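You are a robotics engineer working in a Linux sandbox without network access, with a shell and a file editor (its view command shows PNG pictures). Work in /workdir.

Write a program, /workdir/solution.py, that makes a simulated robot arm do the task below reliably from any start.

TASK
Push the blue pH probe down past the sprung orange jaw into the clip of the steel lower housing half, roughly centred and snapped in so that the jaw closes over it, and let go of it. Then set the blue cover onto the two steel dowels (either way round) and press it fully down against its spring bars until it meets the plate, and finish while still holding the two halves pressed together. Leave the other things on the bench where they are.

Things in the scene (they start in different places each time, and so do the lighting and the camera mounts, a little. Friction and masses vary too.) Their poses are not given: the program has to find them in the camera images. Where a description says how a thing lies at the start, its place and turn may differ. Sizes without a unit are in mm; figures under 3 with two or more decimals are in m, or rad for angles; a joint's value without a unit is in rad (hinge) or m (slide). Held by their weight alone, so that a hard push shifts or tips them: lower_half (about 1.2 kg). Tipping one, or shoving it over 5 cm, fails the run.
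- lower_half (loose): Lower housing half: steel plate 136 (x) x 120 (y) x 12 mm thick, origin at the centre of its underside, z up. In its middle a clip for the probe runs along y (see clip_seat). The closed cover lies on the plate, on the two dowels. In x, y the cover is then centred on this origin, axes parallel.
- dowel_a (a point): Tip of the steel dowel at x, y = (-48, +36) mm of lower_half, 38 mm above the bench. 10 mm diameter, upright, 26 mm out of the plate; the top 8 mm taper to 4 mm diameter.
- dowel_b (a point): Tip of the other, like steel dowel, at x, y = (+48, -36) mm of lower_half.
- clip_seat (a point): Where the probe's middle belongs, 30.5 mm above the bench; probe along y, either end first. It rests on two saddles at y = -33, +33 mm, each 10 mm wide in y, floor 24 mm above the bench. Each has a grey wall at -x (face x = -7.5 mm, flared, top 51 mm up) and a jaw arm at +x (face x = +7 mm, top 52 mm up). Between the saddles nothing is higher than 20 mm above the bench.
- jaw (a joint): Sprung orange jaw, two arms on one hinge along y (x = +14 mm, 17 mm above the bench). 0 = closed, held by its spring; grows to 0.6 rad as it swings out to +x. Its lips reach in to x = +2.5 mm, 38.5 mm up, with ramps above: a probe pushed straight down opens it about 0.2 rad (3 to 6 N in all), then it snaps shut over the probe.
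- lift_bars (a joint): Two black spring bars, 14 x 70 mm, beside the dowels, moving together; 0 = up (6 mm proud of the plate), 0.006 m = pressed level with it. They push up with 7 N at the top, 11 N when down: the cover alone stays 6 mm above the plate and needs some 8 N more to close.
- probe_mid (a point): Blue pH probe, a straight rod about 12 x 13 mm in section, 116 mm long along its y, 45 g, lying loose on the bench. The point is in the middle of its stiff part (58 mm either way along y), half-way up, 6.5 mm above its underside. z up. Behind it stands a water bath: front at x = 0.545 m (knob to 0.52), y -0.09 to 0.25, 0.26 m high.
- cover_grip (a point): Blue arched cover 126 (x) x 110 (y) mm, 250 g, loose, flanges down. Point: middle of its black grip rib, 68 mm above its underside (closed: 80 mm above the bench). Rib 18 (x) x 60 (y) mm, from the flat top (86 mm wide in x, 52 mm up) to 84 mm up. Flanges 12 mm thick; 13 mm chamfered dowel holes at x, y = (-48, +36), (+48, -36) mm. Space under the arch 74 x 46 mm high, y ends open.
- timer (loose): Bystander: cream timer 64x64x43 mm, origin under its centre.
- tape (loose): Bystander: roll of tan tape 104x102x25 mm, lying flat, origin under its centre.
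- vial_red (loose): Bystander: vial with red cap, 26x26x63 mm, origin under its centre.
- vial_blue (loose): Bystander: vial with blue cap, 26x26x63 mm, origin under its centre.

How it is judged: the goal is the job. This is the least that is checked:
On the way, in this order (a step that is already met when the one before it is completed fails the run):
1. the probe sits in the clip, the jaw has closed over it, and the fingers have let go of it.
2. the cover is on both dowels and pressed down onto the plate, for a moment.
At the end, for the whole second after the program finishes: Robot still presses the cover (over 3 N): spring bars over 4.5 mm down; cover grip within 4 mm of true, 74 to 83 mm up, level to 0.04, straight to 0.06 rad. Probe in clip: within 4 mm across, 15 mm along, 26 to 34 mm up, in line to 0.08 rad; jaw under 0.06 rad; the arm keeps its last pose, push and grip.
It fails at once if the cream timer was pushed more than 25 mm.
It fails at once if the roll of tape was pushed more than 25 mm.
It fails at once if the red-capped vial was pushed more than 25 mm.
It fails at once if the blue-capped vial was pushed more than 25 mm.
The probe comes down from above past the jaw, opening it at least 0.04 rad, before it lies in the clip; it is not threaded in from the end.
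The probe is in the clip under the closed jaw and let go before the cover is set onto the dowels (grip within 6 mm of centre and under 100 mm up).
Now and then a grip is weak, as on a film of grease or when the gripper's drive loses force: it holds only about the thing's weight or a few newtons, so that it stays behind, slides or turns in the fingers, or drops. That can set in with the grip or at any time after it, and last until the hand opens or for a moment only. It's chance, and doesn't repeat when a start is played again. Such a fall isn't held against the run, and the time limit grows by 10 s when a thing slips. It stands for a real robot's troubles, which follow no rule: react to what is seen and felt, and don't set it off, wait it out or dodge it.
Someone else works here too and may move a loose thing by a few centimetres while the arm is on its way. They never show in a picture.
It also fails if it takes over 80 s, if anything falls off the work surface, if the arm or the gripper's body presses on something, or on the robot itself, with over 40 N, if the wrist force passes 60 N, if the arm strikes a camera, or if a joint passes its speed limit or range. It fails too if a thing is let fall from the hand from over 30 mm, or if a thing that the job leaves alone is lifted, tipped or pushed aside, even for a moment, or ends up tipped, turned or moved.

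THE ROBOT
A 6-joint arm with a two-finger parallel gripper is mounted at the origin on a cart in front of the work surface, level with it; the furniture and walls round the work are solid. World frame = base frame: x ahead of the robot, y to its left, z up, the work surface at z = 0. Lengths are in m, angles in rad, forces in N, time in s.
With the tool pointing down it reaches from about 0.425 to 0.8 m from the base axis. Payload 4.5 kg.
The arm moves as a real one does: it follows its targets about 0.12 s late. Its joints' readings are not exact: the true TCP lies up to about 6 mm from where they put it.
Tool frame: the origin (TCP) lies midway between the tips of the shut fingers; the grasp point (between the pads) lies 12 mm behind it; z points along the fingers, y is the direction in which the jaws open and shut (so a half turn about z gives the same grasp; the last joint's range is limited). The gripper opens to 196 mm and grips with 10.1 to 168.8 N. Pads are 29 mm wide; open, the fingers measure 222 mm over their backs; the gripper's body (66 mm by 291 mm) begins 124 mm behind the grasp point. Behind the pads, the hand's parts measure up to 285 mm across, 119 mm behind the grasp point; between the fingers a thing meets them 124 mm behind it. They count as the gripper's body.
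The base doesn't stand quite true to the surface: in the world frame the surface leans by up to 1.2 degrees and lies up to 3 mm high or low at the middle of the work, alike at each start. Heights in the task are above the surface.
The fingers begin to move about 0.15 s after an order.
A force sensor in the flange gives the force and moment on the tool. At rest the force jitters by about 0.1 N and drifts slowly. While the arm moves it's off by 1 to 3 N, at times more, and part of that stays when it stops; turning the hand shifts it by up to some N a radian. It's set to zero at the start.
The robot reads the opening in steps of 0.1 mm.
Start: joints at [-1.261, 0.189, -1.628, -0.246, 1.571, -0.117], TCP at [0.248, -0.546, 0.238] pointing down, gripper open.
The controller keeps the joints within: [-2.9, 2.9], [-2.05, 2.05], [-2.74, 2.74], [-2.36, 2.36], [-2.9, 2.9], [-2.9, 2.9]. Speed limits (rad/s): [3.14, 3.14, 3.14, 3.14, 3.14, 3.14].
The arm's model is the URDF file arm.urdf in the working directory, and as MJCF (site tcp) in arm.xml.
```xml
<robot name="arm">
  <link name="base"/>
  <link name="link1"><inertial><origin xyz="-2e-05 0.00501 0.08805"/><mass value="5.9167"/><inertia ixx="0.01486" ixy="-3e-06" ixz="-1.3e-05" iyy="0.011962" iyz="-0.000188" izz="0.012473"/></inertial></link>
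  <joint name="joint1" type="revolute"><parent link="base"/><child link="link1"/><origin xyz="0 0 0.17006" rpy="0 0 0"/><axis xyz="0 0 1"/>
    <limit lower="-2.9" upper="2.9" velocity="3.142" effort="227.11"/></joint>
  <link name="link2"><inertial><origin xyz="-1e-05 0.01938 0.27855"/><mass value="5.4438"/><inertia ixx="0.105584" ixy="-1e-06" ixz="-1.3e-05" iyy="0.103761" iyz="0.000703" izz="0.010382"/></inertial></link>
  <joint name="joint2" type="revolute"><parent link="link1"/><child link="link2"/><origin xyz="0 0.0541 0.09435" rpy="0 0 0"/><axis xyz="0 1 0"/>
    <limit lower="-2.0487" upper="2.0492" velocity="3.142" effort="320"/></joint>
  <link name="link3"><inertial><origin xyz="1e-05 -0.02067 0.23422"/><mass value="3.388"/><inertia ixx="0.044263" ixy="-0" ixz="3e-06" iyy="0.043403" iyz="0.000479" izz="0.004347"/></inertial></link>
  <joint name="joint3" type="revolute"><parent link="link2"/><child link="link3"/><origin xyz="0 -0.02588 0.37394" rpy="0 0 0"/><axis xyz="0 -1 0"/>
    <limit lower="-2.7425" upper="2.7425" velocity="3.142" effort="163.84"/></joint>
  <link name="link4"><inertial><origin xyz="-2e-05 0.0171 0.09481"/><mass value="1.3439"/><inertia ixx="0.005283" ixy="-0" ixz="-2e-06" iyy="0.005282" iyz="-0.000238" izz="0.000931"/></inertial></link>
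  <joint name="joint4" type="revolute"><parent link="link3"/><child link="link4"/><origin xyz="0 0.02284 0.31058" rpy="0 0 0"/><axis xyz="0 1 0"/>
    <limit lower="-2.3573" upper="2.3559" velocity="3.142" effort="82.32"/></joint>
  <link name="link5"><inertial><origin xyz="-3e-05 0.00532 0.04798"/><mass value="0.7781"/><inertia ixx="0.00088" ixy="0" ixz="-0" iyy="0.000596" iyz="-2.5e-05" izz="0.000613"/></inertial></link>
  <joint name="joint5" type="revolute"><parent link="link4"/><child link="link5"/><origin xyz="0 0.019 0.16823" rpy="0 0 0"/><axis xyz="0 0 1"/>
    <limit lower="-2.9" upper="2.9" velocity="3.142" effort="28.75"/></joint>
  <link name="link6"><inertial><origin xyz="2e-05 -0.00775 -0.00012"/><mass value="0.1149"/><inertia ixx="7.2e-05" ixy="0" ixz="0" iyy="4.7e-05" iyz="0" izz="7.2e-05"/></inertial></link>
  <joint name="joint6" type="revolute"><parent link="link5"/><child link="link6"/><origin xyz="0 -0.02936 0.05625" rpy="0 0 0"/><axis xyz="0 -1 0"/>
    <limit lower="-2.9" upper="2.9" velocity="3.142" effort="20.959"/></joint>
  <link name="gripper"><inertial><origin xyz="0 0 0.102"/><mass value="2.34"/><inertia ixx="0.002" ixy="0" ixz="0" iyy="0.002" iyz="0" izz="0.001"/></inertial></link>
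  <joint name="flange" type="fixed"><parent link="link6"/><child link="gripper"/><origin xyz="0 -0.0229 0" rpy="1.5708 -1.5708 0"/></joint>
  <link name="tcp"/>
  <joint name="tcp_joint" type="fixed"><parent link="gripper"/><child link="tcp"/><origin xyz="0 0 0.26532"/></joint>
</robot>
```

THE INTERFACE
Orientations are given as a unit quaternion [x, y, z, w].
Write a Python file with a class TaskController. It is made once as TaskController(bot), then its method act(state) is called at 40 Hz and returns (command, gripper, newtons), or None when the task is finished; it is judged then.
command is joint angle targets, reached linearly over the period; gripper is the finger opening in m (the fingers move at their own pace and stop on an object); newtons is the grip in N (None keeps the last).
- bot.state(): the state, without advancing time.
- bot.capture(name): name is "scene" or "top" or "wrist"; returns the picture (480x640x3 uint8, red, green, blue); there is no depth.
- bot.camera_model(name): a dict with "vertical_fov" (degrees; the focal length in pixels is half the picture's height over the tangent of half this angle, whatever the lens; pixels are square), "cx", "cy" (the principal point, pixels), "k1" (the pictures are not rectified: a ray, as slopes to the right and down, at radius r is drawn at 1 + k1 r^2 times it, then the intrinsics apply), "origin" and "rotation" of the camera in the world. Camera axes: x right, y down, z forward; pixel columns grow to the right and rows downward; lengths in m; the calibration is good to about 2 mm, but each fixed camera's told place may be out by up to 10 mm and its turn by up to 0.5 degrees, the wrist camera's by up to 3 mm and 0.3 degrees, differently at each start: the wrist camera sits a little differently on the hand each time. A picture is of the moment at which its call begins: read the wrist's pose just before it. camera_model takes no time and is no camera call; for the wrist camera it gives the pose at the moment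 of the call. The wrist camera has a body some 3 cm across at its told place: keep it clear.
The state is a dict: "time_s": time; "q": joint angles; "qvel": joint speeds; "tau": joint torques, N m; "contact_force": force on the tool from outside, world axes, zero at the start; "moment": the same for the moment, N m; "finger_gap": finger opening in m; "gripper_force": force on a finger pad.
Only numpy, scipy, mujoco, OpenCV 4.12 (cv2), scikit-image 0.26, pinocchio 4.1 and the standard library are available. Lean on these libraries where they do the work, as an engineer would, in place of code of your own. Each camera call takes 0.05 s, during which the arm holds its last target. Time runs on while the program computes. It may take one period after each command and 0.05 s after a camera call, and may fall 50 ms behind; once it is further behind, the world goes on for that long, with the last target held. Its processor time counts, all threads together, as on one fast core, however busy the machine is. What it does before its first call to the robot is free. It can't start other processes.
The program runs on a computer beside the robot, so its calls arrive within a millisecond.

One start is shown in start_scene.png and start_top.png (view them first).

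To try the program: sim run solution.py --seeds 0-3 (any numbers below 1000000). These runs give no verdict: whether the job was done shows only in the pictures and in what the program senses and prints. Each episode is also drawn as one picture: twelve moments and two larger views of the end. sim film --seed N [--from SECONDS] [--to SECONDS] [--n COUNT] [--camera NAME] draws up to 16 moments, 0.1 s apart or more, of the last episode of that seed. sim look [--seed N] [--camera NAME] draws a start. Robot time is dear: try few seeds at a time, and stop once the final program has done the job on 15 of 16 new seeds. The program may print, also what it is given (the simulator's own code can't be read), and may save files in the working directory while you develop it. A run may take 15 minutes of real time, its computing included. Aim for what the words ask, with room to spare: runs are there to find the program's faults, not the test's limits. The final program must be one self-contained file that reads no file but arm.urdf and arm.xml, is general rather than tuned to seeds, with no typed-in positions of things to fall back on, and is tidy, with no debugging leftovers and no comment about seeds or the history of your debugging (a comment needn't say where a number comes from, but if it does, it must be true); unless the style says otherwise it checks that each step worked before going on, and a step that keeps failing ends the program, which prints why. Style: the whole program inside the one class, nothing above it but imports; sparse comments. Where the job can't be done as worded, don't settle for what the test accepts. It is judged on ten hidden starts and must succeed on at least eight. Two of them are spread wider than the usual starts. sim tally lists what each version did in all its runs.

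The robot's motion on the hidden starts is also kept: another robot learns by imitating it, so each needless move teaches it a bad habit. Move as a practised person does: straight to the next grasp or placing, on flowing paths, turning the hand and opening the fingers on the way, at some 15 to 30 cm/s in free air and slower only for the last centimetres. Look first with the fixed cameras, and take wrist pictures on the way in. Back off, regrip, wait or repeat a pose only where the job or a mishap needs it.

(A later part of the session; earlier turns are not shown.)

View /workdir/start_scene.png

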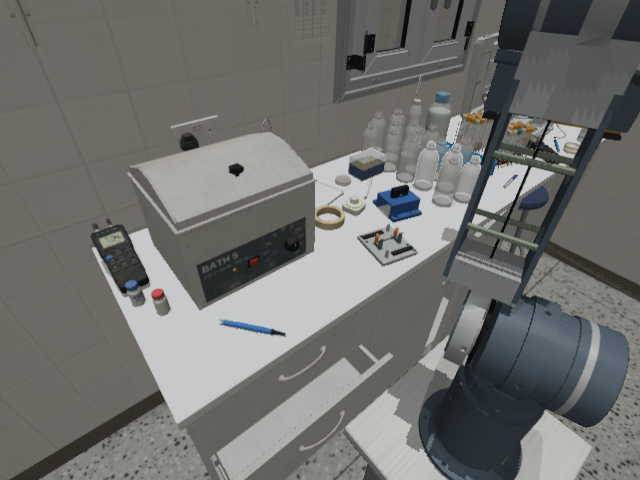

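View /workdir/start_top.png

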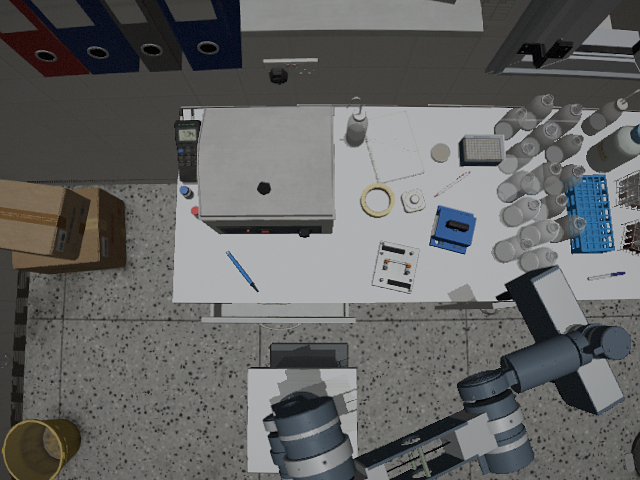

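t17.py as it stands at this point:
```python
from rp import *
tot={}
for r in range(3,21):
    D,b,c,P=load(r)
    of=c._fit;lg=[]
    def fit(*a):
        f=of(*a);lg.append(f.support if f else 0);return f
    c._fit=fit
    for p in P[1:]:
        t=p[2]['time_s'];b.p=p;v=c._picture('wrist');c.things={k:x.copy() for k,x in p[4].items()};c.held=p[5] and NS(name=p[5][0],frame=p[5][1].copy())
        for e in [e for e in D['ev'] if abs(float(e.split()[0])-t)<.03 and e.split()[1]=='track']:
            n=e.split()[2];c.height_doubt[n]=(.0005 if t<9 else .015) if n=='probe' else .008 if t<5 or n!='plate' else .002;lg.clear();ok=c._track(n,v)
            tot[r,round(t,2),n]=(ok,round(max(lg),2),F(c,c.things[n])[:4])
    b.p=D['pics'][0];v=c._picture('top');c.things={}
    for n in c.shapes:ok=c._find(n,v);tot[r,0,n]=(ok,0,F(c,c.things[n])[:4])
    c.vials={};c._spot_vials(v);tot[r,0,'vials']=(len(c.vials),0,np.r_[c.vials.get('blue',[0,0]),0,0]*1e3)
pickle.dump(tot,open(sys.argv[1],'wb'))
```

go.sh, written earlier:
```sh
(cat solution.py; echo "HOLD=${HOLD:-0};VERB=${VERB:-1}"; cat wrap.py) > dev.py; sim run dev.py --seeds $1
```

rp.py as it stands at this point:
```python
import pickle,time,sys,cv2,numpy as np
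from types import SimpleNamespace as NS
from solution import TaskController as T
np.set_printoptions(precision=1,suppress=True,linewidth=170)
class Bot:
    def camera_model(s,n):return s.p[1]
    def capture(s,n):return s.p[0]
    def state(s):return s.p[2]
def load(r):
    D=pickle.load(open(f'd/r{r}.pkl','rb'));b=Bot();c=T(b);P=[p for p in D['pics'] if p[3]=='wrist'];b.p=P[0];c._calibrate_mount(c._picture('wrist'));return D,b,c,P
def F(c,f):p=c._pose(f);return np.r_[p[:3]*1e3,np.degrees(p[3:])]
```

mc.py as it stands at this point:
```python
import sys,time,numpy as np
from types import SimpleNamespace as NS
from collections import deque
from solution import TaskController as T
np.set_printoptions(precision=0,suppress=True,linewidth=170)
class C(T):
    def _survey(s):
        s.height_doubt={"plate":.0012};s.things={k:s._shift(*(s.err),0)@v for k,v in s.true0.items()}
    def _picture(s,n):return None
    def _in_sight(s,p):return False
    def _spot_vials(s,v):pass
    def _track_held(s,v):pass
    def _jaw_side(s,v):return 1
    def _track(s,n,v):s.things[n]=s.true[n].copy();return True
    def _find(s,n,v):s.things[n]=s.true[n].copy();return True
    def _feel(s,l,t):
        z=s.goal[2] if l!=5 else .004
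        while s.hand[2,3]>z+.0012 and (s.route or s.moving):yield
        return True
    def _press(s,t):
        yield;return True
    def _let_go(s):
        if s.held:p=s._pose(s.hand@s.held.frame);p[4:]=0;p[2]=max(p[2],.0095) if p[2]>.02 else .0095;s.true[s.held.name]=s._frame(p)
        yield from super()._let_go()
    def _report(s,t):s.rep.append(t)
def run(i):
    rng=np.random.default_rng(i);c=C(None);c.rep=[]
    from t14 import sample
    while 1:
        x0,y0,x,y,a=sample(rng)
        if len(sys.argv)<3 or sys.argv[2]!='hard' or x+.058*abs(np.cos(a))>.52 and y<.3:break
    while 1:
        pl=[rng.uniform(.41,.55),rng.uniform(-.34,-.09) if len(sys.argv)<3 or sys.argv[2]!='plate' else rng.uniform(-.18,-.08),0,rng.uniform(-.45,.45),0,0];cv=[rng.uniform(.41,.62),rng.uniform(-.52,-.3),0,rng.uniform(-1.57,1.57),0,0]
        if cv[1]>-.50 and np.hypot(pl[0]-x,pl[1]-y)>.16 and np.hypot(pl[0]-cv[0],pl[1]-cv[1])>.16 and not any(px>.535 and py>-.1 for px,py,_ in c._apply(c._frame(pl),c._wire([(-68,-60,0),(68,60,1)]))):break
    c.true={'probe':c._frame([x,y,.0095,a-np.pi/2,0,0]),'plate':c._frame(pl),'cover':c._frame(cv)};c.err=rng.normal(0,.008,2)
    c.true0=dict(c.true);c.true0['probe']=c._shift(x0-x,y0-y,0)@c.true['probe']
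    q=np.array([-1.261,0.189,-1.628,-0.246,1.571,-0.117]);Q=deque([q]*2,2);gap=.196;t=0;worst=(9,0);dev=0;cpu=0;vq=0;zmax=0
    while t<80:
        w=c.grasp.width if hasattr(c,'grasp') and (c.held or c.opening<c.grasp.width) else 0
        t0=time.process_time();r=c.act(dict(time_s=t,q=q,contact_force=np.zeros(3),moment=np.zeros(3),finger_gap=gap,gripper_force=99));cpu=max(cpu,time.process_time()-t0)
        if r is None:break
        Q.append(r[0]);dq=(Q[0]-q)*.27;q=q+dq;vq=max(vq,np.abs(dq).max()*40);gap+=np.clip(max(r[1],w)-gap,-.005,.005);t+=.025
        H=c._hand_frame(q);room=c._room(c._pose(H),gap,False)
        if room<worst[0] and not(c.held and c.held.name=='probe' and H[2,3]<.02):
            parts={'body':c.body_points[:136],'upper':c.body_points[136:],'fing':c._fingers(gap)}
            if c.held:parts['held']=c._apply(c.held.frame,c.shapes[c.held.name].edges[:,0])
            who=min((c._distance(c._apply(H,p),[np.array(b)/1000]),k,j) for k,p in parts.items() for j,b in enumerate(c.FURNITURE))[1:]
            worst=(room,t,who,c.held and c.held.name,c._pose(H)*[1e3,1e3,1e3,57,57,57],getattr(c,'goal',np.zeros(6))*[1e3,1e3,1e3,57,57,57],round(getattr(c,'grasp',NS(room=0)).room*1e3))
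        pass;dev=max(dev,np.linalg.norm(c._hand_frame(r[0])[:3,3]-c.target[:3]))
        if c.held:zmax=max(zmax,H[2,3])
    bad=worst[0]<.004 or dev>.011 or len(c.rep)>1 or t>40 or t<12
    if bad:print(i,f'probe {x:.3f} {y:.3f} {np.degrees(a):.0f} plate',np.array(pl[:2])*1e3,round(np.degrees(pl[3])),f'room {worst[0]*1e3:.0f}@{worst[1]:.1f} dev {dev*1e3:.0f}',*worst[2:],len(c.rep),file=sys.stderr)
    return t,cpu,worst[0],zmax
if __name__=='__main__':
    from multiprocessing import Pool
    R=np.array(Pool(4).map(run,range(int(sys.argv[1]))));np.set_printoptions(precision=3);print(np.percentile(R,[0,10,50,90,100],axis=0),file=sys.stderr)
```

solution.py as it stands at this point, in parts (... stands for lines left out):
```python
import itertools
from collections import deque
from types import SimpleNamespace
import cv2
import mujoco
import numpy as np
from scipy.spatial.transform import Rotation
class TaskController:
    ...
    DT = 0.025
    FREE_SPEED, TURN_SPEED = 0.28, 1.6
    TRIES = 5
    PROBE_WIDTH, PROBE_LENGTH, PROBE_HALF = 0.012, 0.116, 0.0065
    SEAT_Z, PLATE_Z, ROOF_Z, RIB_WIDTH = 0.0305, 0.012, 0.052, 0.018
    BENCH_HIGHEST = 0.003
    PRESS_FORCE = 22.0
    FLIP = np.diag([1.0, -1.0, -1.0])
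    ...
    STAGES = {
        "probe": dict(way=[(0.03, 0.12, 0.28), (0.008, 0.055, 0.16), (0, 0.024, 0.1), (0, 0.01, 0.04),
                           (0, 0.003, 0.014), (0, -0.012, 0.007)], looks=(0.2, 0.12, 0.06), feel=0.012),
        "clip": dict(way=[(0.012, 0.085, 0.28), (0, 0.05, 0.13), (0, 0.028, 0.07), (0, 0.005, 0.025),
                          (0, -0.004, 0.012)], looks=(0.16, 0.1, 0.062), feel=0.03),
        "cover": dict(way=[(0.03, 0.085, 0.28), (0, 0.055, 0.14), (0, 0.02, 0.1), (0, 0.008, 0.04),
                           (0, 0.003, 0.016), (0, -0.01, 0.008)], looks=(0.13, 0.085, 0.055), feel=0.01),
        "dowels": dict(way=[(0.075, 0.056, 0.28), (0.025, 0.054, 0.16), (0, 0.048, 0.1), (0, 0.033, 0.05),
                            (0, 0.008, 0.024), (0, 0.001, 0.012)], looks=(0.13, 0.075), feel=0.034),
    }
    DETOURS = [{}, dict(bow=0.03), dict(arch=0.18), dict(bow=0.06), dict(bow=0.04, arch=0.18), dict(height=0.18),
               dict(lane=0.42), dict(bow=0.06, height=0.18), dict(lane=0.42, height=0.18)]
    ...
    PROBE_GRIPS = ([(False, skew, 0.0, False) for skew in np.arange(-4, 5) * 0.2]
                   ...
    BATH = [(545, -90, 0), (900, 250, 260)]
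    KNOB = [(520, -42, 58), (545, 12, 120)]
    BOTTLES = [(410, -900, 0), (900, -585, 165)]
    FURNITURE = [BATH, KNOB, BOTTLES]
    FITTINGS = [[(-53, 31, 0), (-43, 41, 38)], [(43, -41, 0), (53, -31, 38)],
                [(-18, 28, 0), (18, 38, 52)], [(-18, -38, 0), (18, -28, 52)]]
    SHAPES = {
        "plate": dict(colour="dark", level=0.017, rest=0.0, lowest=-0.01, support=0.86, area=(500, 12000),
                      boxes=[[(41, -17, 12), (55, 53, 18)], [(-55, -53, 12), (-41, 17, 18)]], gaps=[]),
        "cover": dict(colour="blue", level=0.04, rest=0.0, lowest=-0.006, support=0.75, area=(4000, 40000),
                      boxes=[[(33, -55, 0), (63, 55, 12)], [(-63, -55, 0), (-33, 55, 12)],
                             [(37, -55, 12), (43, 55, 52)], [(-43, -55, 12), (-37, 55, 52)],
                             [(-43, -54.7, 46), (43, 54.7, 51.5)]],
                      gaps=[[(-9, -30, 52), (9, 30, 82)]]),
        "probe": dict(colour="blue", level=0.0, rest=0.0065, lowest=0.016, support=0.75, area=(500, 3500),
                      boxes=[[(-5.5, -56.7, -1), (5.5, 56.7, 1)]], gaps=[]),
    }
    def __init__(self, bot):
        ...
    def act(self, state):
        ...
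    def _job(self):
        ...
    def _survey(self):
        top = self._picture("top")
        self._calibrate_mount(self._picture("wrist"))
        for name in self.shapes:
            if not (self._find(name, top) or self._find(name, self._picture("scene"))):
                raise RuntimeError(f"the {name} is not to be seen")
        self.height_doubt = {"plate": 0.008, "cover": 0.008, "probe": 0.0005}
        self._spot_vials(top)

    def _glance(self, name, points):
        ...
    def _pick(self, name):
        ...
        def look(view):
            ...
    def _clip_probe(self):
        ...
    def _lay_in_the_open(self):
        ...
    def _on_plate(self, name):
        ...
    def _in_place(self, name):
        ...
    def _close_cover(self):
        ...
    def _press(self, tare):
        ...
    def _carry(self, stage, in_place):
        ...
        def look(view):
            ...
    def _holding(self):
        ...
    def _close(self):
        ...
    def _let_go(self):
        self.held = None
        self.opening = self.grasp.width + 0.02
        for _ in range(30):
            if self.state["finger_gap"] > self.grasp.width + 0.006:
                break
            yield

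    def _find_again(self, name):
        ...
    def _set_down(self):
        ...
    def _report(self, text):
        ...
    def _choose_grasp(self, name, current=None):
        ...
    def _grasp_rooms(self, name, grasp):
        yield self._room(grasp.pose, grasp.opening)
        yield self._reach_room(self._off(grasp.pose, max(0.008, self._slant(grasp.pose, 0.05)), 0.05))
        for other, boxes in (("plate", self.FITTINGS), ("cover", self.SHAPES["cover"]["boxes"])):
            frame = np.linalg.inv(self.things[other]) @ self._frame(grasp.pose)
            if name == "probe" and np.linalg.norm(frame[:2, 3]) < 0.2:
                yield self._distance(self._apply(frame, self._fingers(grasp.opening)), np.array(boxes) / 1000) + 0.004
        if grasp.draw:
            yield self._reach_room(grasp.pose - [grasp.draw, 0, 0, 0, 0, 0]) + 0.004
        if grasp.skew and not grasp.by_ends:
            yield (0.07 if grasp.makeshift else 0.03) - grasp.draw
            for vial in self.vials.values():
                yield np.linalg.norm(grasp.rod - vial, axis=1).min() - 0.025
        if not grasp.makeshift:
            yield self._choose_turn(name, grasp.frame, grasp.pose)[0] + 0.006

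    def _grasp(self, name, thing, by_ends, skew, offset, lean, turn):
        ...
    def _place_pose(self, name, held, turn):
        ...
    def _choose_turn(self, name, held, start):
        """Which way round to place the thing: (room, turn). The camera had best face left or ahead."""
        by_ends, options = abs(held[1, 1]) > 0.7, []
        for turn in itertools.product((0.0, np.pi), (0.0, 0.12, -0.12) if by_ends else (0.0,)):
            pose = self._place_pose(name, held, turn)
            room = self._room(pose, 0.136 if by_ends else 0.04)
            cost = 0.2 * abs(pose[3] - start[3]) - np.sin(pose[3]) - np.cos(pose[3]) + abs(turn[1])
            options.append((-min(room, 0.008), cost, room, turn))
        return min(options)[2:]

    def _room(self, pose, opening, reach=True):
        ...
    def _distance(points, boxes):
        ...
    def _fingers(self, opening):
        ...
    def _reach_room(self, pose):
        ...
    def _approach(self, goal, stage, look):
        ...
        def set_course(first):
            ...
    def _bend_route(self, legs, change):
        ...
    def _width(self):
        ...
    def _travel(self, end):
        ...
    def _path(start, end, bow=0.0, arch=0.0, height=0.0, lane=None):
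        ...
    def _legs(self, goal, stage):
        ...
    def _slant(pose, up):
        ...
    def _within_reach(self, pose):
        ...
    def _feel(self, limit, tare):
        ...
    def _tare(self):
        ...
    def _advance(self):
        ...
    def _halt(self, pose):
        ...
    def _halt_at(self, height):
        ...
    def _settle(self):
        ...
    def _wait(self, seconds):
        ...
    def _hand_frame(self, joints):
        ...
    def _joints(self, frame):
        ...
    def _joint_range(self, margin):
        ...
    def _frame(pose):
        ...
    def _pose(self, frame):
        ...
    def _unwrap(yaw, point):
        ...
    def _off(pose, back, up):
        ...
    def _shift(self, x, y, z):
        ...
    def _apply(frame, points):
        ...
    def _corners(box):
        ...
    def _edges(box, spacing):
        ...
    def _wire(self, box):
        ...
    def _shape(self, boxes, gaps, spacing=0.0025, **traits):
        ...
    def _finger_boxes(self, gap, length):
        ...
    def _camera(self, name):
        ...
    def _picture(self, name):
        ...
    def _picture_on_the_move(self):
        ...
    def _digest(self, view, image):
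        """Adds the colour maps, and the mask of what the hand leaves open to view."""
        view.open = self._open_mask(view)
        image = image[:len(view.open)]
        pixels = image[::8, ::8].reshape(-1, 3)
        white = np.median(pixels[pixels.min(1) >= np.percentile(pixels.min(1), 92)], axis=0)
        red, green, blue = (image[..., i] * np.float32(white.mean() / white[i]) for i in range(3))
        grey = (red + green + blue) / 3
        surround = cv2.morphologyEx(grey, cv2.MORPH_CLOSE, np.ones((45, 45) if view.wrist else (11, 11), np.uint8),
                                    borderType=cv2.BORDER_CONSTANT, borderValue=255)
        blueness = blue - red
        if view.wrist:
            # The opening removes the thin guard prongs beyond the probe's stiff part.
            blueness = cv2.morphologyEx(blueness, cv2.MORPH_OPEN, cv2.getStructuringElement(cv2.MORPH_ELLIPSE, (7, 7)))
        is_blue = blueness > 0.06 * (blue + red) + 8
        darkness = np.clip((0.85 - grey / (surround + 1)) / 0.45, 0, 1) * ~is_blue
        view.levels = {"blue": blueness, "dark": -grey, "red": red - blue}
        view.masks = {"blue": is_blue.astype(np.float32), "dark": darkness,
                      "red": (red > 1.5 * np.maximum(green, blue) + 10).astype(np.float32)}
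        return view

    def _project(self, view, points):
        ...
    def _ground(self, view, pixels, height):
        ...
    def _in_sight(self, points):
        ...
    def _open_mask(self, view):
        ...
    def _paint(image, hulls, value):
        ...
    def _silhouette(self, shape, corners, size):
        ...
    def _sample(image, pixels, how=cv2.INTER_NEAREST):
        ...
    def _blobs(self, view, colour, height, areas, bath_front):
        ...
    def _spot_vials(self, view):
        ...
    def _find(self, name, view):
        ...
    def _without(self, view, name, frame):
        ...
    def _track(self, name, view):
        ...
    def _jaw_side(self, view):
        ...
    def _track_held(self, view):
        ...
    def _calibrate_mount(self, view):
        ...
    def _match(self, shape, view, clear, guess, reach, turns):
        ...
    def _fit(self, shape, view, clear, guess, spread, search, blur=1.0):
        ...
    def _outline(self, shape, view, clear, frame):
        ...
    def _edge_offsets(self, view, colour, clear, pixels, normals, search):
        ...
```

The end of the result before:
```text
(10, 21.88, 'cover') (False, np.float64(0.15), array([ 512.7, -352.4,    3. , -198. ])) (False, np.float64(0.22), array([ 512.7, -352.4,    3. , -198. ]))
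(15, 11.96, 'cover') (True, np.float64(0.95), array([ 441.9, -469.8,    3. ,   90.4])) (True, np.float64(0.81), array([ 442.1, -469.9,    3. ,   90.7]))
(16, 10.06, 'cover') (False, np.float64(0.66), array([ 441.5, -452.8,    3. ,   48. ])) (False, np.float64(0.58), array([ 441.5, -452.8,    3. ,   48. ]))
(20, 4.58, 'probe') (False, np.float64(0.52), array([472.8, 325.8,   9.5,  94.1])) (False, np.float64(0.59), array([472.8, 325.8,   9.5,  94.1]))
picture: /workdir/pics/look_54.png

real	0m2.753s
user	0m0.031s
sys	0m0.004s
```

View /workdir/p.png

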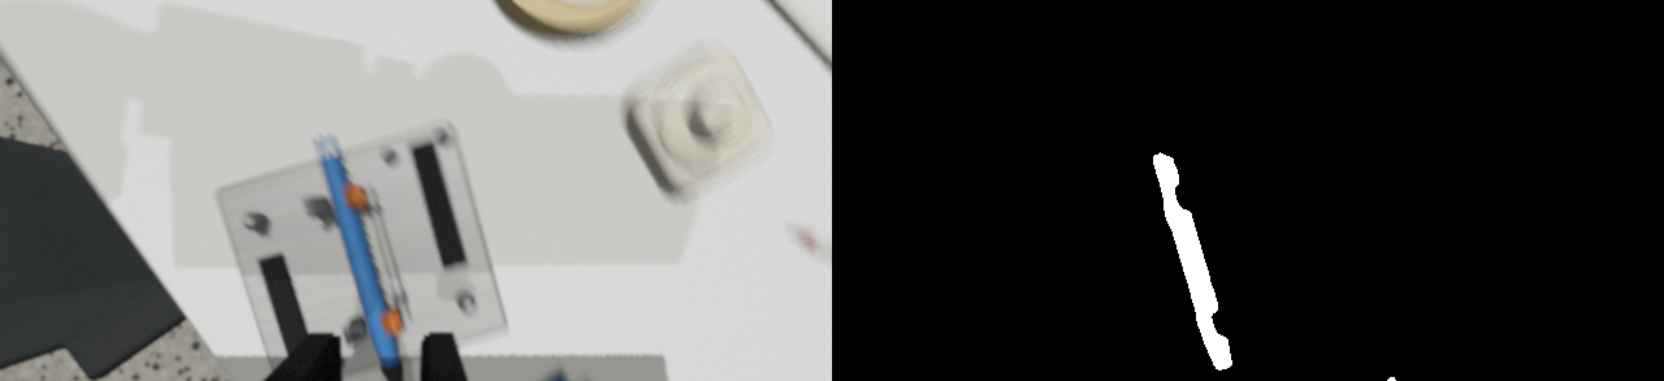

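```bash
cd /workdir && export OMP_NUM_THREADS=1; cat > e12.py <<'EOF'
exec(open('ed.py').read())
R('''        is_blue = blueness > 0.06 * (blue + red) + 8
''','''        is_blue, hazy_blue = blueness > 0.08 * (blue + red) + 6, blueness > 0.04 * (blue + red) + 9
''')
R('''{"blue": is_blue.astype(np.float32), "dark"''','''{"blue": np.maximum(is_blue, np.float32(0.6) * hazy_blue), "dark"''')
R("grasp.pose)[0] + 0.006","grasp.pose)[0] + 0.003")
W()
EOF
python e12.py; python t17.py d/b.pk; python - <<'EOF'
import pickle,numpy as np
np.set_printoptions(precision=1,suppress=True)
a,b=(pickle.load(open(f'd/{x}.pk','rb')) for x in 'ab')
for k in a:
    if (a[k][0]!=b[k][0] or abs(a[k][1]-b[k][1])>.06 or np.abs(a[k][2]-b[k][2]).max()>1.2):print(k,a[k],b[k])
EOF
for i in $(seq 1000 1079); do f=$(sim look --seed $i --camera top | sed 's/picture: //'); cp $f looks/top_$i.png; done
cat > t18.py <<'EOF'
from rp import *
import glob
D,b,c,P=load(17);p0=D['pics'][0];ref=cv2.cvtColor(p0[0],cv2.COLOR_RGB2GRAY)
mask=np.zeros_like(ref);mask[100:300,160:640]=255
sift=cv2.SIFT_create();k0,d0=sift.detectAndCompute(ref,mask);R=[]
for f in sorted(glob.glob('looks/top_*.png')):
    im=cv2.imread(f);k,d=sift.detectAndCompute(cv2.cvtColor(im,cv2.COLOR_BGR2GRAY),mask)
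    m=[a for a,e in cv2.BFMatcher().knnMatch(d,d0,k=2) if a.distance<.8*e.distance]
    A,inl=cv2.estimateAffinePartial2D(np.float32([k[a.queryIdx].pt for a in m]),np.float32([k0[a.trainIdx].pt for a in m]),ransacReprojThreshold=2)
    b.p=(cv2.warpAffine(im,A,(640,480))[...,::-1].copy(),)+tuple(p0[1:]);v=c._picture('top');c.things={};o=[]
    for n in c.shapes:
        if c._find(n,v):x=F(c,c.things[n])[[0,1,3]];x[2]=(x[2]+90)%180-90;o+=list(x)
        else:o+=[np.nan]*3
    R.append([int(f[10:-4]),inl.sum()]+o)
R=np.array(R);np.save('d/starts.npy',R);np.set_printoptions(precision=0)
print(np.nanpercentile(R,[0,5,25,50,75,95,100],axis=0),np.isnan(R).sum(0));print(R[np.argsort(-R[:,3])[:16]]);print(R[np.isin(R[:,0],(7,23,24,13))])
EOF
python t18.py
```

```text
(3, 0, 'probe') (True, 0, array([ 465.9,   16.3,    9.5, -186. ])) (True, 0, array([466.2,  21.3,   9.5, 174. ]))
(5, 0, 'probe') (True, 0, array([417.8, -32.3,   9.5, 162. ])) (True, 0, array([417.7, -33.7,   9.5, 162. ]))
(8, 0, 'cover') (True, 0, array([ 579.7, -346.9,    3. ,   48. ])) (True, 0, array([ 577.9, -346.9,    3. ,   48. ]))
(9, 0, 'probe') (True, 0, array([429.5, 211.8,   9.5,   0. ])) (True, 0, array([429.6, 213.5,   9.5,   0. ]))
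(11, 0, 'cover') (True, 0, array([ 451. , -446.2,    3. ,   18. ])) (True, 0, array([ 450.6, -444.4,    3. ,   18. ]))
(12, 2.64, 'probe') (True, np.float64(0.78), array([452.4,  95.8,   9.5,  51.9])) (True, np.float64(0.98), array([443.2, 103. ,   9.5,  52. ]))
(12, 17.43, 'cover') (True, np.float64(0.99), array([ 546. , -453.1,   -0.6,    6. ])) (True, np.float64(0.98), array([ 546.1, -452.8,   -2.3,    6. ]))
(15, 0, 'cover') (True, 0, array([ 436.2, -469.6,    3. ,   90. ])) (True, 0, array([ 438.1, -471.1,    3. ,   90. ]))
(15, 0, 'probe') (True, 0, array([460.7, 236.2,   9.5,  54. ])) (True, 0, array([462. , 235.4,   9.5,  54. ]))
(19, 0, 'probe') (True, 0, array([488.9, 100.4,   9.5,  36. ])) (True, 0, array([487.7, 101.3,   9.5,  36. ]))
(20, 4.18, 'probe') (False, np.float64(0.65), array([472.8, 325.8,   9.5,  94.1])) (True, np.float64(0.91), array([470.3, 325.5,   9.5,  94.3]))
(20, 4.58, 'probe') (False, np.float64(0.52), array([472.8, 325.8,   9.5,  94.1])) (True, np.float64(0.89), array([470.5, 325.5,   9.5,  94.2]))
[[   0.   42.  434. -322.  -18.  424. -476.  -90.  390.  -60.  -84.]
 [   6.   65.  443. -292.  -18.  437. -470.  -78.  416.   19.  -78.]
 [  30.   83.  458. -259.  -12.  461. -444.  -36.  440.  106.  -36.]
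 [1020.   94.  472. -209.   -3.  493. -418.    6.  466.  175.   -9.]
 [1049.  106.  487. -175.    6.  530. -381.   30.  491.  239.   18.]
 [1073.  124.  520. -140.   18.  567. -324.   78.  525.  318.   60.]
 [1079.  130.  591. -120.   18.  625. -296.   90.  539.  355.   84.]] [0 0 2 2 2 0 0 0 0 0 0]
[[1009.   89.  462. -120.   -6.  486. -326.   78.  489.  269.  -12.]
 [1054.   83.  458. -124.    6.  470. -317.   24.  484.   78.  -12.]
 [1013.  111.  467. -128.    0.  492. -338.  -72.  469.   35.  -12.]
 [1001.   95.  479. -130.   12.  458. -320.  -66.  484.   72.    6.]
 [1046.   68.  465. -138.    0.  475. -427.   18.  458.  201.   -6.]
 [1045.   91.  463. -140.    0.  463. -380.  -60.  456.  278.  -12.]
 [  32.  114.  464. -140.   -6.  470. -306.    6.  390.  275.   -6.]
 [1075.   96.  478. -145.  -12.  498. -415.   42.  496.  186.    0.]
 [1021.   93.  468. -146.  -18.  555. -338.  -36.  477.  225.  -48.]
 [1024.   73.  473. -148.   12.  501. -361.  -18.  437.   23.    6.]
 [   6.   86.  477. -150.   -6.  478. -336.  -66.  533.  251.  -12.]
 [  39.   87.  472. -151.   -6.  451. -321.   54.  522.  311.  -84.]
 [  13.   88.  549. -152.  -12.  425. -367.  -84.  436.  325.  -42.]
 [  15.   96.  471. -154.  -18.  470. -387.  -24.  446.   40.   42.]
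 [1059.   88.  496. -157.   -6.  574. -324.  -60.  430.  160.   18.]
 [1036.   90.  457. -158.  -18.  497. -412.   48.  490.  174.  -36.]]
[[  13.   88.  549. -152.  -12.  425. -367.  -84.  436.  325.  -42.]
 [  23.   58.  474. -175.  -18.  584. -338.   60.  539.  334.   48.]
 [  24.  106.  453. -269.    0.  449. -472.  -84.  510.  100.   36.]
 [   7.  108.  480. -166.  -12.  541. -367.   30.  522.  247.  -36.]]
```

```bash
cd /workdir && python - <<'EOF'
import numpy as np,cv2
R=np.load('d/starts.npy');np.set_printoptions(precision=0,suppress=True,linewidth=150)
bad=R[np.isnan(R[:,2])];print(bad);ex=R[np.argsort(-np.nan_to_num(R[:,2]))[:8]];print(ex)
ids=[int(i) for i in bad[:,0]]+[int(i) for i in ex[:2,0]]
ims=[cv2.resize(cv2.imread(f'looks/top_{i}.png')[90:330,150:510],None,fx=2,fy=2) for i in ids]
cv2.imwrite('p.png',np.vstack([np.hstack(ims[:2]),np.hstack(ims[2:])]))
EOF
```

View /workdir/p.png

```text
[[1031.   76.   nan   nan   nan  521. -376.  -78.  525.  182.    0.]
 [1077.   55.   nan   nan   nan  490. -420.    0.  471.  241.   84.]]
[[1025.  128.  591. -170.  -12.  460. -370.  -12.  525.  316.  -78.]
 [1052.   94.  555. -290.   18.  453. -471.   18.  492.   81.  -30.]
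 [  13.   88.  549. -152.  -12.  425. -367.  -84.  436.  325.  -42.]
 [1010.  100.  540. -291.   18.  513. -470.  -90.  497.  195.   54.]
 [1035.   94.  538. -171.   18.  477. -423.   36.  432.  -60.  -24.]
 [1057.   88.  523. -291.  -12.  445. -463.   18.  492.  105.  -36.]
 [1042.   84.  519. -253.   12.  499. -437.    6.  493.  292.  -12.]
 [1037.   42.  517. -289.    0.  452. -438.    0.  453.  299.  -78.]]
```

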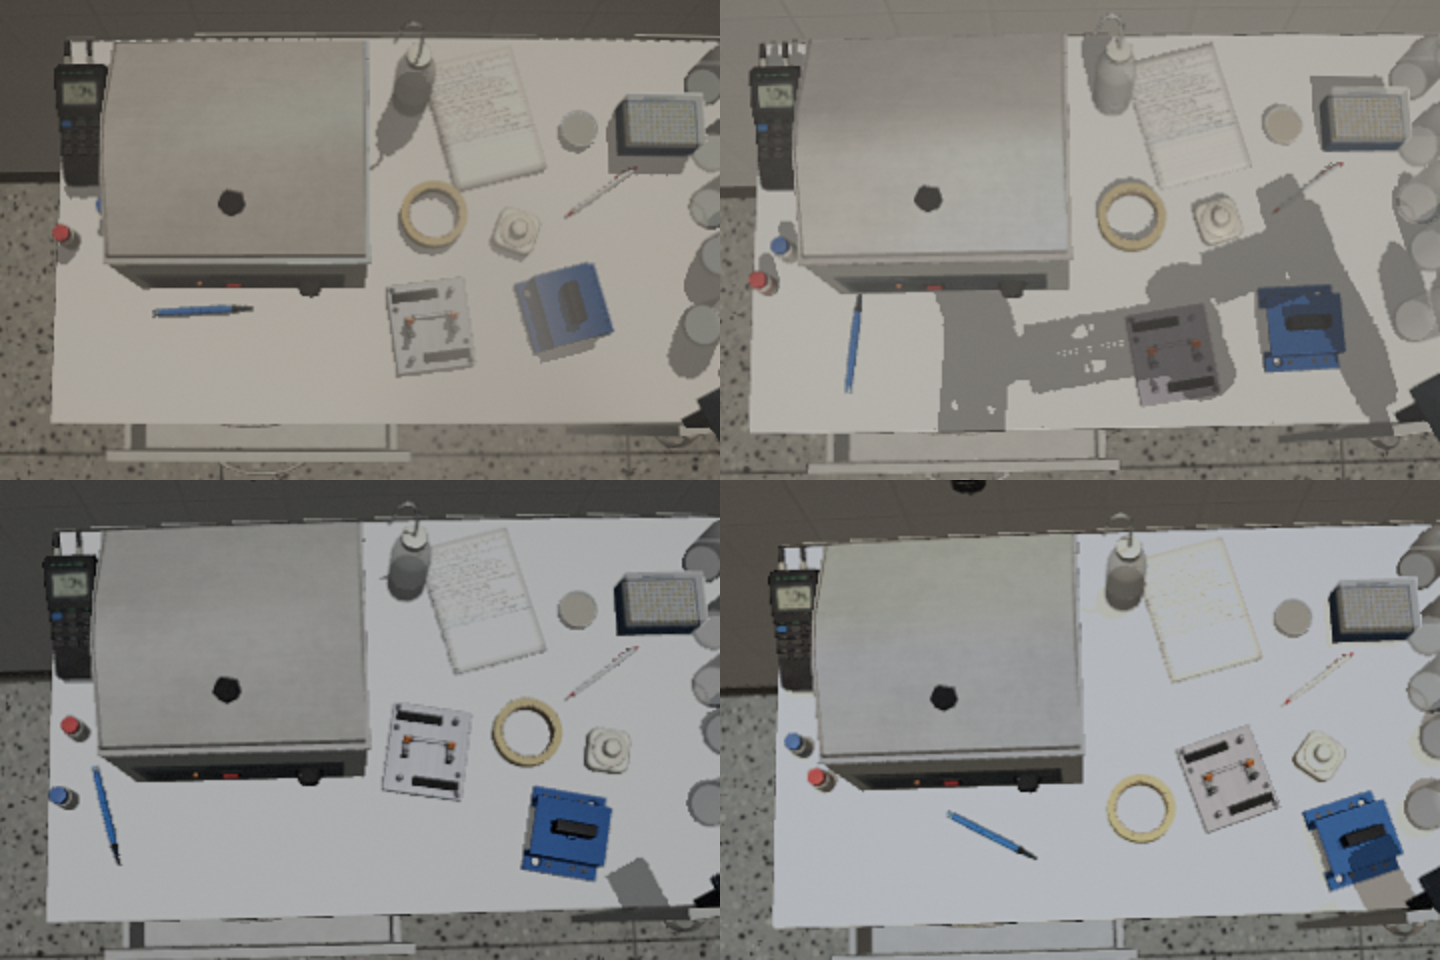

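```bash
cd /workdir && export OMP_NUM_THREADS=1; cp d/starts.npy d/starts0.npy; cat > e13.py <<'EOF'
exec(open('ed.py').read())
R("darkness = np.clip((0.85 - grey / (surround + 1)) / 0.45, 0, 1) * ~is_blue","darkness = np.clip((0.85 - grey / (surround + 1)) / (0.45 if view.wrist else 0.2), 0, 1) * ~is_blue")
R("self.opening = self.grasp.width + 0.02\n","self.opening = self.grasp.width + 0.013\n")
R("0.136 if by_ends else 0.04","0.13 if by_ends else 0.04")
W()
EOF
python e13.py; cat > t19.py <<'EOF'
from rp import *
import glob
D,b,c,P=load(17);p0=D['pics'][0];om=c._match;L=[]
def m(*a):
    r=om(*a);L.append(r);return r
c._match=m;S=[]
srcs=[(f,(cv2.imread(f)[...,::-1].copy(),)+tuple(p0[1:])) for f in sorted(glob.glob('looks/top_*.png'))]+[(r,pickle.load(open(f'd/r{r}.pkl','rb'))['pics'][0]) for r in range(3,21)]
for f,p in srcs:
    b.p=p;v=c._picture('top');c.things={};L.clear();t=time.process_time();ok=c._find('plate',v);t=time.process_time()-t
    best=max(L,key=lambda r:r[0]) if L else (0,np.eye(4));other=[r[0] for r in L if np.linalg.norm(r[1][:2,3]-best[1][:2,3])>.02]
    S.append((best[0],max(other,default=0),t))
    if best[0]<.6 or S[-1][1]>.5:print(f,ok,np.round(S[-1],2).tolist(),F(c,best[1])[[0,1,3]])
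print(np.percentile(S,[0,5,50,95,100],axis=0).round(2).tolist())
EOF
python t19.py; python t18.py >/dev/null; python -c "
import numpy as np
a,b=np.load('d/starts0.npy'),np.load('d/starts.npy');d=np.abs(a-b)[:,2:5];print(np.nanmax(d,0),np.isnan(b).sum(),b[np.isnan(a[:,2])][:,:5])"
```

```text
looks/top_1038.png True [0.72, 0.66, 0.32] [ 444.3 -235.3 -186. ]
looks/top_1049.png True [0.77, 0.61, 0.32] [ 406.3 -198.8    6. ]
looks/top_1066.png True [0.75, 0.68, 0.34] [ 440.2 -206.1 -186. ]
looks/top_37.png True [0.79, 0.53, 0.19] [ 480.2 -195.5    6. ]
[[0.63, 0.27, 0.17], [0.67, 0.32, 0.2], [0.74, 0.4, 0.3], [0.79, 0.46, 0.4], [0.8, 0.68, 0.5]]
[1.955643   3.62778101 6.        ] 0 [[1031.           76.          498.42253428 -172.90992844    6.        ]
 [1077.           55.          455.40675084 -227.9863414     6.        ]]
```

```bash
cd /workdir && export OMP_NUM_THREADS=1; cat > e14.py <<'EOF'
exec(open('ed.py').read())
R("(0.45 if view.wrist else 0.2)","0.45")
R('''        for name in self.shapes:
            if not (self._find(name, top) or self._find(name, self._picture("scene"))):
''','''        if not self._find("plate", top):
            top.masks["dark"] = np.minimum(1, 2.2 * top.masks["dark"])  # Haze or shadow pales the bars.
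        for name in self.shapes:
            if not (name in self.things or self._find(name, top) or self._find(name, self._picture("scene"))):
''')
W()
m=open('mc.py').read()
m=m.replace("    c.true={'probe'","""    if sys.argv[-1]=='real':
        S=np.load('d/starts.npy')[:,2:].reshape(-1,3,3)*[1e-3,1e-3,np.pi/180];A=S[i%len(S)]+rng.normal(0,1,(3,3))*[.004,.004,.04]
        pl=[*A[0,:2],0,A[0,2],0,0];cv=[*A[1,:2],0,A[1,2],0,0]
        B=S[i%len(S)][2] if i<len(S) or A[0,1]>-.2 and i<2*len(S) else S[rng.integers(len(S))][2]
        x0,y0,a=B[0],B[1],B[2]+np.pi/2
        if np.hypot(x0-pl[0],y0-pl[1])<.15:y0+=.1
        for k in range(500):
            r,th=(rng.uniform(.015,.035) if i%2 or k else 0),rng.uniform(0,6.283);x,y=x0+r*np.cos(th),y0+r*np.sin(th)
            e=np.array([x,y])+np.outer(np.linspace(-.058,.058,15),[np.cos(a),np.sin(a)])
            if not((e[:,0]>.539)&(e[:,1]<.256)&(e[:,1]>-.096)).any():break
    c.true={'probe'""")
m=m.replace("s.things={k:s._shift(*(s.err),0)@v for","s.things={k:s._shift(*(s.err*(.4 if k=='plate' else 1)),0)@v for")
m=m.replace("dev>.011","dev>.013")
m=m.replace("return t,cpu,worst[0],zmax","return t,cpu,worst[0],zmax,len(c.rep)")
m=m.replace("axis=0),file","axis=0),(R[:,4]>0).mean(),file")
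open('mc.py','w').write(m)
EOF
python e14.py; python t19.py | tail -12; python mc.py 720 real 2>&1 >d/mc.out| awk '!/fing., 1|held., 1|held., 0/' | cut -c1-200; sort d/mc.out | uniq -c
```

```text
looks/top_1031.png True [0.46, 0.31, 0.36] [ 495.2 -177.4    6. ]
looks/top_1038.png True [0.75, 0.51, 0.26] [ 443.3 -237.1 -186. ]
looks/top_1066.png True [0.78, 0.61, 0.28] [ 441.5 -205.  -186. ]
looks/top_1070.png True [0.59, 0.17, 0.23] [ 430.3 -229.7    0. ]
looks/top_1077.png True [0.45, 0.2, 0.32] [ 451.6 -206.8    6. ]
[[0.45, 0.17, 0.12], [0.65, 0.19, 0.17], [0.72, 0.35, 0.26], [0.77, 0.41, 0.36], [0.78, 0.61, 0.44]]
[[13.75   0.006 -0.005  0.119  0.   ]
 [14.925  0.009  0.008  0.119  0.   ]
 [16.05   0.027  0.015  0.12   0.   ]
 [17.875  0.051  0.024  0.18   0.   ]
 [27.375  0.134  0.055  0.181  1.   ]] 0.015277777777777777
    720 Probe clipped in, cover pressed down.
```

```bash
cd /workdir && export OMP_NUM_THREADS=1; python mc.py 720 real 2>&1 >d/mc.out| cut -c1-200 | head -30; awk 'length>120{print FNR": "length}' solution.py
```

```text
164 probe 0.504 0.246 102 plate [ 464. -219.] -7 room 4@6.0 dev 5 ('held', 0) probe [496. 249.  23. -43. -12.   0.] [ 458. -220.   28.   82.  -12.    0.] 10 0
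31 probe 0.513 0.059 102 plate [ 474. -164.] -13 room 2@3.2 dev 0 ('fing', 1) None [497.  57.  44.   6. -16.   0.] [507.  58.   7.   6. -16.  -0.] 5 1
85 probe 0.420 0.336 48 plate [ 545. -146.] -13 room -0@10.8 dev 0 ('held', 0) probe [ 545. -146.   29.   77.  -12.    0.] [ 545. -146.   28.   77.  -12.    0.] 19 0
311 probe 0.546 0.298 60 plate [ 509. -227.] -2 room -5@6.9 dev 0 ('held', 0) probe [540. 298. 121.  94.   4.   0.] [ 509. -221.   26.   88.    4.    0.] 19 0
508 probe 0.487 0.149 144 plate [ 594. -161.] -14 room 3@16.5 dev 0 ('held', 0) cover [ 594. -161.   66.   75.    0.    0.] [ 594. -161.   65.   75.    0.    0.] 24 0
552 probe 0.483 -0.004 144 plate [ 496. -165.] -13 room 4@5.6 dev 0 ('held', 1) probe [421.  30. 112. -19.   0.   0.] [449.  20.   3. -20.   0.   0.] 14 1
[[13.75   0.005 -0.005  0.119  0.   ]
 [14.925  0.009  0.008  0.119  0.   ]
 [16.05   0.026  0.015  0.12   0.   ]
 [17.875  0.05   0.024  0.18   0.   ]
 [27.375  0.131  0.055  0.181  1.   ]] 0.015277777777777777
```

```bash
cd /workdir && cp solution.py d/solution_final.py; HOLD=1 sh go.sh 301 | cut -c1-170 | grep -v "grasp" 
```

```text
seed 301: ran (33.18 s, 0.61 s of it while the program computed)
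  peaks (forces smoothed over 0.04 s; joint_speed as a share of its limit): {'wrist_N': 21.13, 'joint_speed': 0.58}; upsets: ['probe was moved 23 mm at 3.4 s']
  printed:
    4.3 s: no clear sight on the way to the probe
    11.9 s: no clear sight while carrying the probe
    Probe clipped in, cover pressed down.
    saved r21
    0.00 mount (0.82, 84, 0.3) [ 0.6  0.9  1.   0.1 -0.   0. ] {}
    0.00 find plate True [ 460.6 -135.4    3.    18.     0.     0. ]
    0.00 find cover True [ 471.6 -356.8    3.  -192.     0.     0. ]
    0.00 find probe True [444.2 305.6   9.5  96.    0.    0. ]
    1.79 track plate True 0.57 (0.99, 100, 1.2) [ 465.1 -125.     0.9   16.1    0.     0. ] hand [ 295.1 -287.3  205.4  -43.6]
    3.70 track probe False 0.2 None [444.2 305.6   9.5  96.    0.    0. ] hand [406.5 217.  177.8 -68.7]
    4.30 track probe False 0.58 None [444.2 305.6   9.5  96.    0.    0. ] hand [436.6 340.  117.5 -79.1]
    5.42 track plate False 0.0 None [ 465.1 -125.     0.9   16.1    0.     0. ] hand [429.7 378.1 170.4 -79.1]
    5.42 track probe True 0.62 (0.9, 88, 0.1) [471.2 324.1   9.5  94.3  -0.   -0. ] hand [429.7 378.1 170.4 -79.1]
    5.42 find probe True [471.2 324.1   9.5  94.3  -0.   -0. ]
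    5.58 track probe True 0.66 (0.88, 86, 0.1) [471.2 324.    9.5  94.3   0.   -0. ] hand [429.2 379.2 170.2 -79.1]
    6.20 track probe False 0.61 (0.74, 73, 0.1) [471.2 324.    9.5  94.3   0.   -0. ] hand [466.6 351.6 115.7 -85.2]
    6.60 track probe True 0.76 (0.82, 80, 0.1) [470.6 324.8   9.5  93.9  -0.   -0. ] hand [470.9 331.8  57.7 -85.7]
    7.95 feel True dz 1.6 z 5.6 [-2.4 -0.3  7.1]
    8.43 closed 0.115508 34.99648153781891
    11.18 held (0.93, 40, 0.3) [   0.1    0.     4.8 -180.     4.     0. ] jaw 0
    11.18 track plate False 0.37 (0.85, 82, 0.9) [ 465.1 -125.     0.9   16.1    0.     0. ] hand [ 436.9 -103.4  179.7   10.6]
    11.65 held (0.91, 39, 0.3) [   0.1   -0.     4.8 -180.3    4.    -0. ] jaw 0
    11.65 track plate False 0.15 (0.68, 46, 1.4) [ 465.1 -125.     0.9   16.1    0.     0. ] hand [ 456.2 -127.9  118.7   16.1]
    11.93 held (0.91, 39, 0.3) [   0.1   -0.     4.8 -180.3    4.    -0. ] jaw 0
    11.93 track plate False 0.18 (0.72, 49, 1.4) [ 465.1 -125.     0.9   16.1    0.     0. ] hand [ 464.1 -125.8   83.9   16.1]
    13.78 feel True dz 28.8 z 55.5 [ 1.4 -0.3  5.3]
    15.40 track plate False 0.37 (0.74, 100, 0.7) [ 465.1 -125.     0.9   16.1    0.     0. ] hand [ 428.5 -135.1  170.3   16.1]
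    15.40 track probe True 0.89 (0.97, 95, 2.5) [ 459.5 -127.5   46.7   16.4    0.     0. ] hand [ 428.5 -135.1  170.3   16.1]
    15.40 find probe True [ 459.5 -127.5   46.7   16.4    0.     0. ]
    15.53 track probe True 0.87 (0.95, 93, 1.8) [ 459.6 -127.5   46.9   16.3    0.     0. ] hand [ 427.  -135.6  170.2   16.1]
    16.93 track probe True 0.7 (0.91, 75, 2.0) [ 458.4 -126.5   46.9   16.1    0.     0. ] hand [ 470.2 -166.9  149.5  104. ]
    17.36 track probe True 0.6 (0.87, 59, 2.3) [ 458.3 -126.9   46.9   16.1    0.     0. ] hand [ 463.8 -146.1   97.   106.2]
    18.71 feel False dz 1.2 z 46.6 [4.8 2.9 1. ]
    19.08 closed 0.014606000000000001 34.957748572924174
    19.96 held (0.79, 30, 0.3) [  0.3   0.    0.8 -90.1  -0.  -20.1] jaw 0
    19.96 track plate True 0.3 (0.99, 77, 0.8) [ 461.1 -124.5    1.2   16.1    0.     0. ] hand [ 468.1 -135.7  115.3  106.1]
    20.48 held (0.83, 30, 0.3) [ -0.1   0.    1.  269.9  -0.  -20.1] jaw 1.0
    20.48 track plate True 0.26 (0.99, 67, 0.7) [ 461.2 -124.4    1.3   16.2    0.     0. ] hand [ 462.3 -128.4   89.   106.2]
    22.31 feel True dz -1.0 z 30.0 [ 2.3  6.1 14.8]
    23.58 track plate True 0.51 (0.89, 123, 0.6) [ 461.8 -123.4    0.8   15.5    0.     0. ] hand [ 463.2 -232.5  124.5   94.6]
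    23.58 track probe True 0.84 (0.86, 85, 3.1) [ 461.5 -121.7   29.9   15.8   -0.1    0. ] hand [ 463.2 -232.5  124.5   94.6]
    23.68 track cover False 0.05 None [ 471.6 -356.8    3.  -192.     0.     0. ] hand [ 463.5 -260.5  128.6   91.6]
    23.96 track cover True 0.2 (0.38, 23, 4.7) [ 469.8 -344.6   -4.5 -192.1   -0.    -0. ] hand [ 464.3 -328.4  139.5   84.3]
    24.68 track cover True 0.3 (0.89, 84, 2.6) [ 470.1 -344.    -4.4 -192.2   -0.    -0. ] hand [ 468.7 -347.9  106.8   77.9]
    25.56 feel True dz 4.3 z 58.6 [4.3 3.4 5. ]
    26.13 closed 0.017822 59.80731508194367
    27.08 held (0.92, 102, 1.6) [-28.    1.5 -52.9  89.9   0.1  27.1] jaw 1.0
    27.08 track plate True 0.38 (0.97, 90, 0.7) [ 461.6 -123.3    1.2   15.4    0.     0. ] hand [ 479.8 -233.8  123.6   98.4]
    27.41 held (0.97, 107, 1.6) [-28.    1.5 -53.4  90.    0.   26.9] jaw 1.0
    27.41 track plate False 0.12 None [ 461.6 -123.3    1.2   15.4    0.     0. ] hand [ 474.1 -166.8  127.5  105.4]
    29.63 feel False dz 2.5 z 75.5 [-0.2  3.3  7.2]
    30.88 press True dz -0.9 [-7.6  0.6 21.4] tilt [-28.0, 0.2]
    30.88 END
seed 301 drawn, picture: /workdir/pics/film_48_301.png
1 run
```

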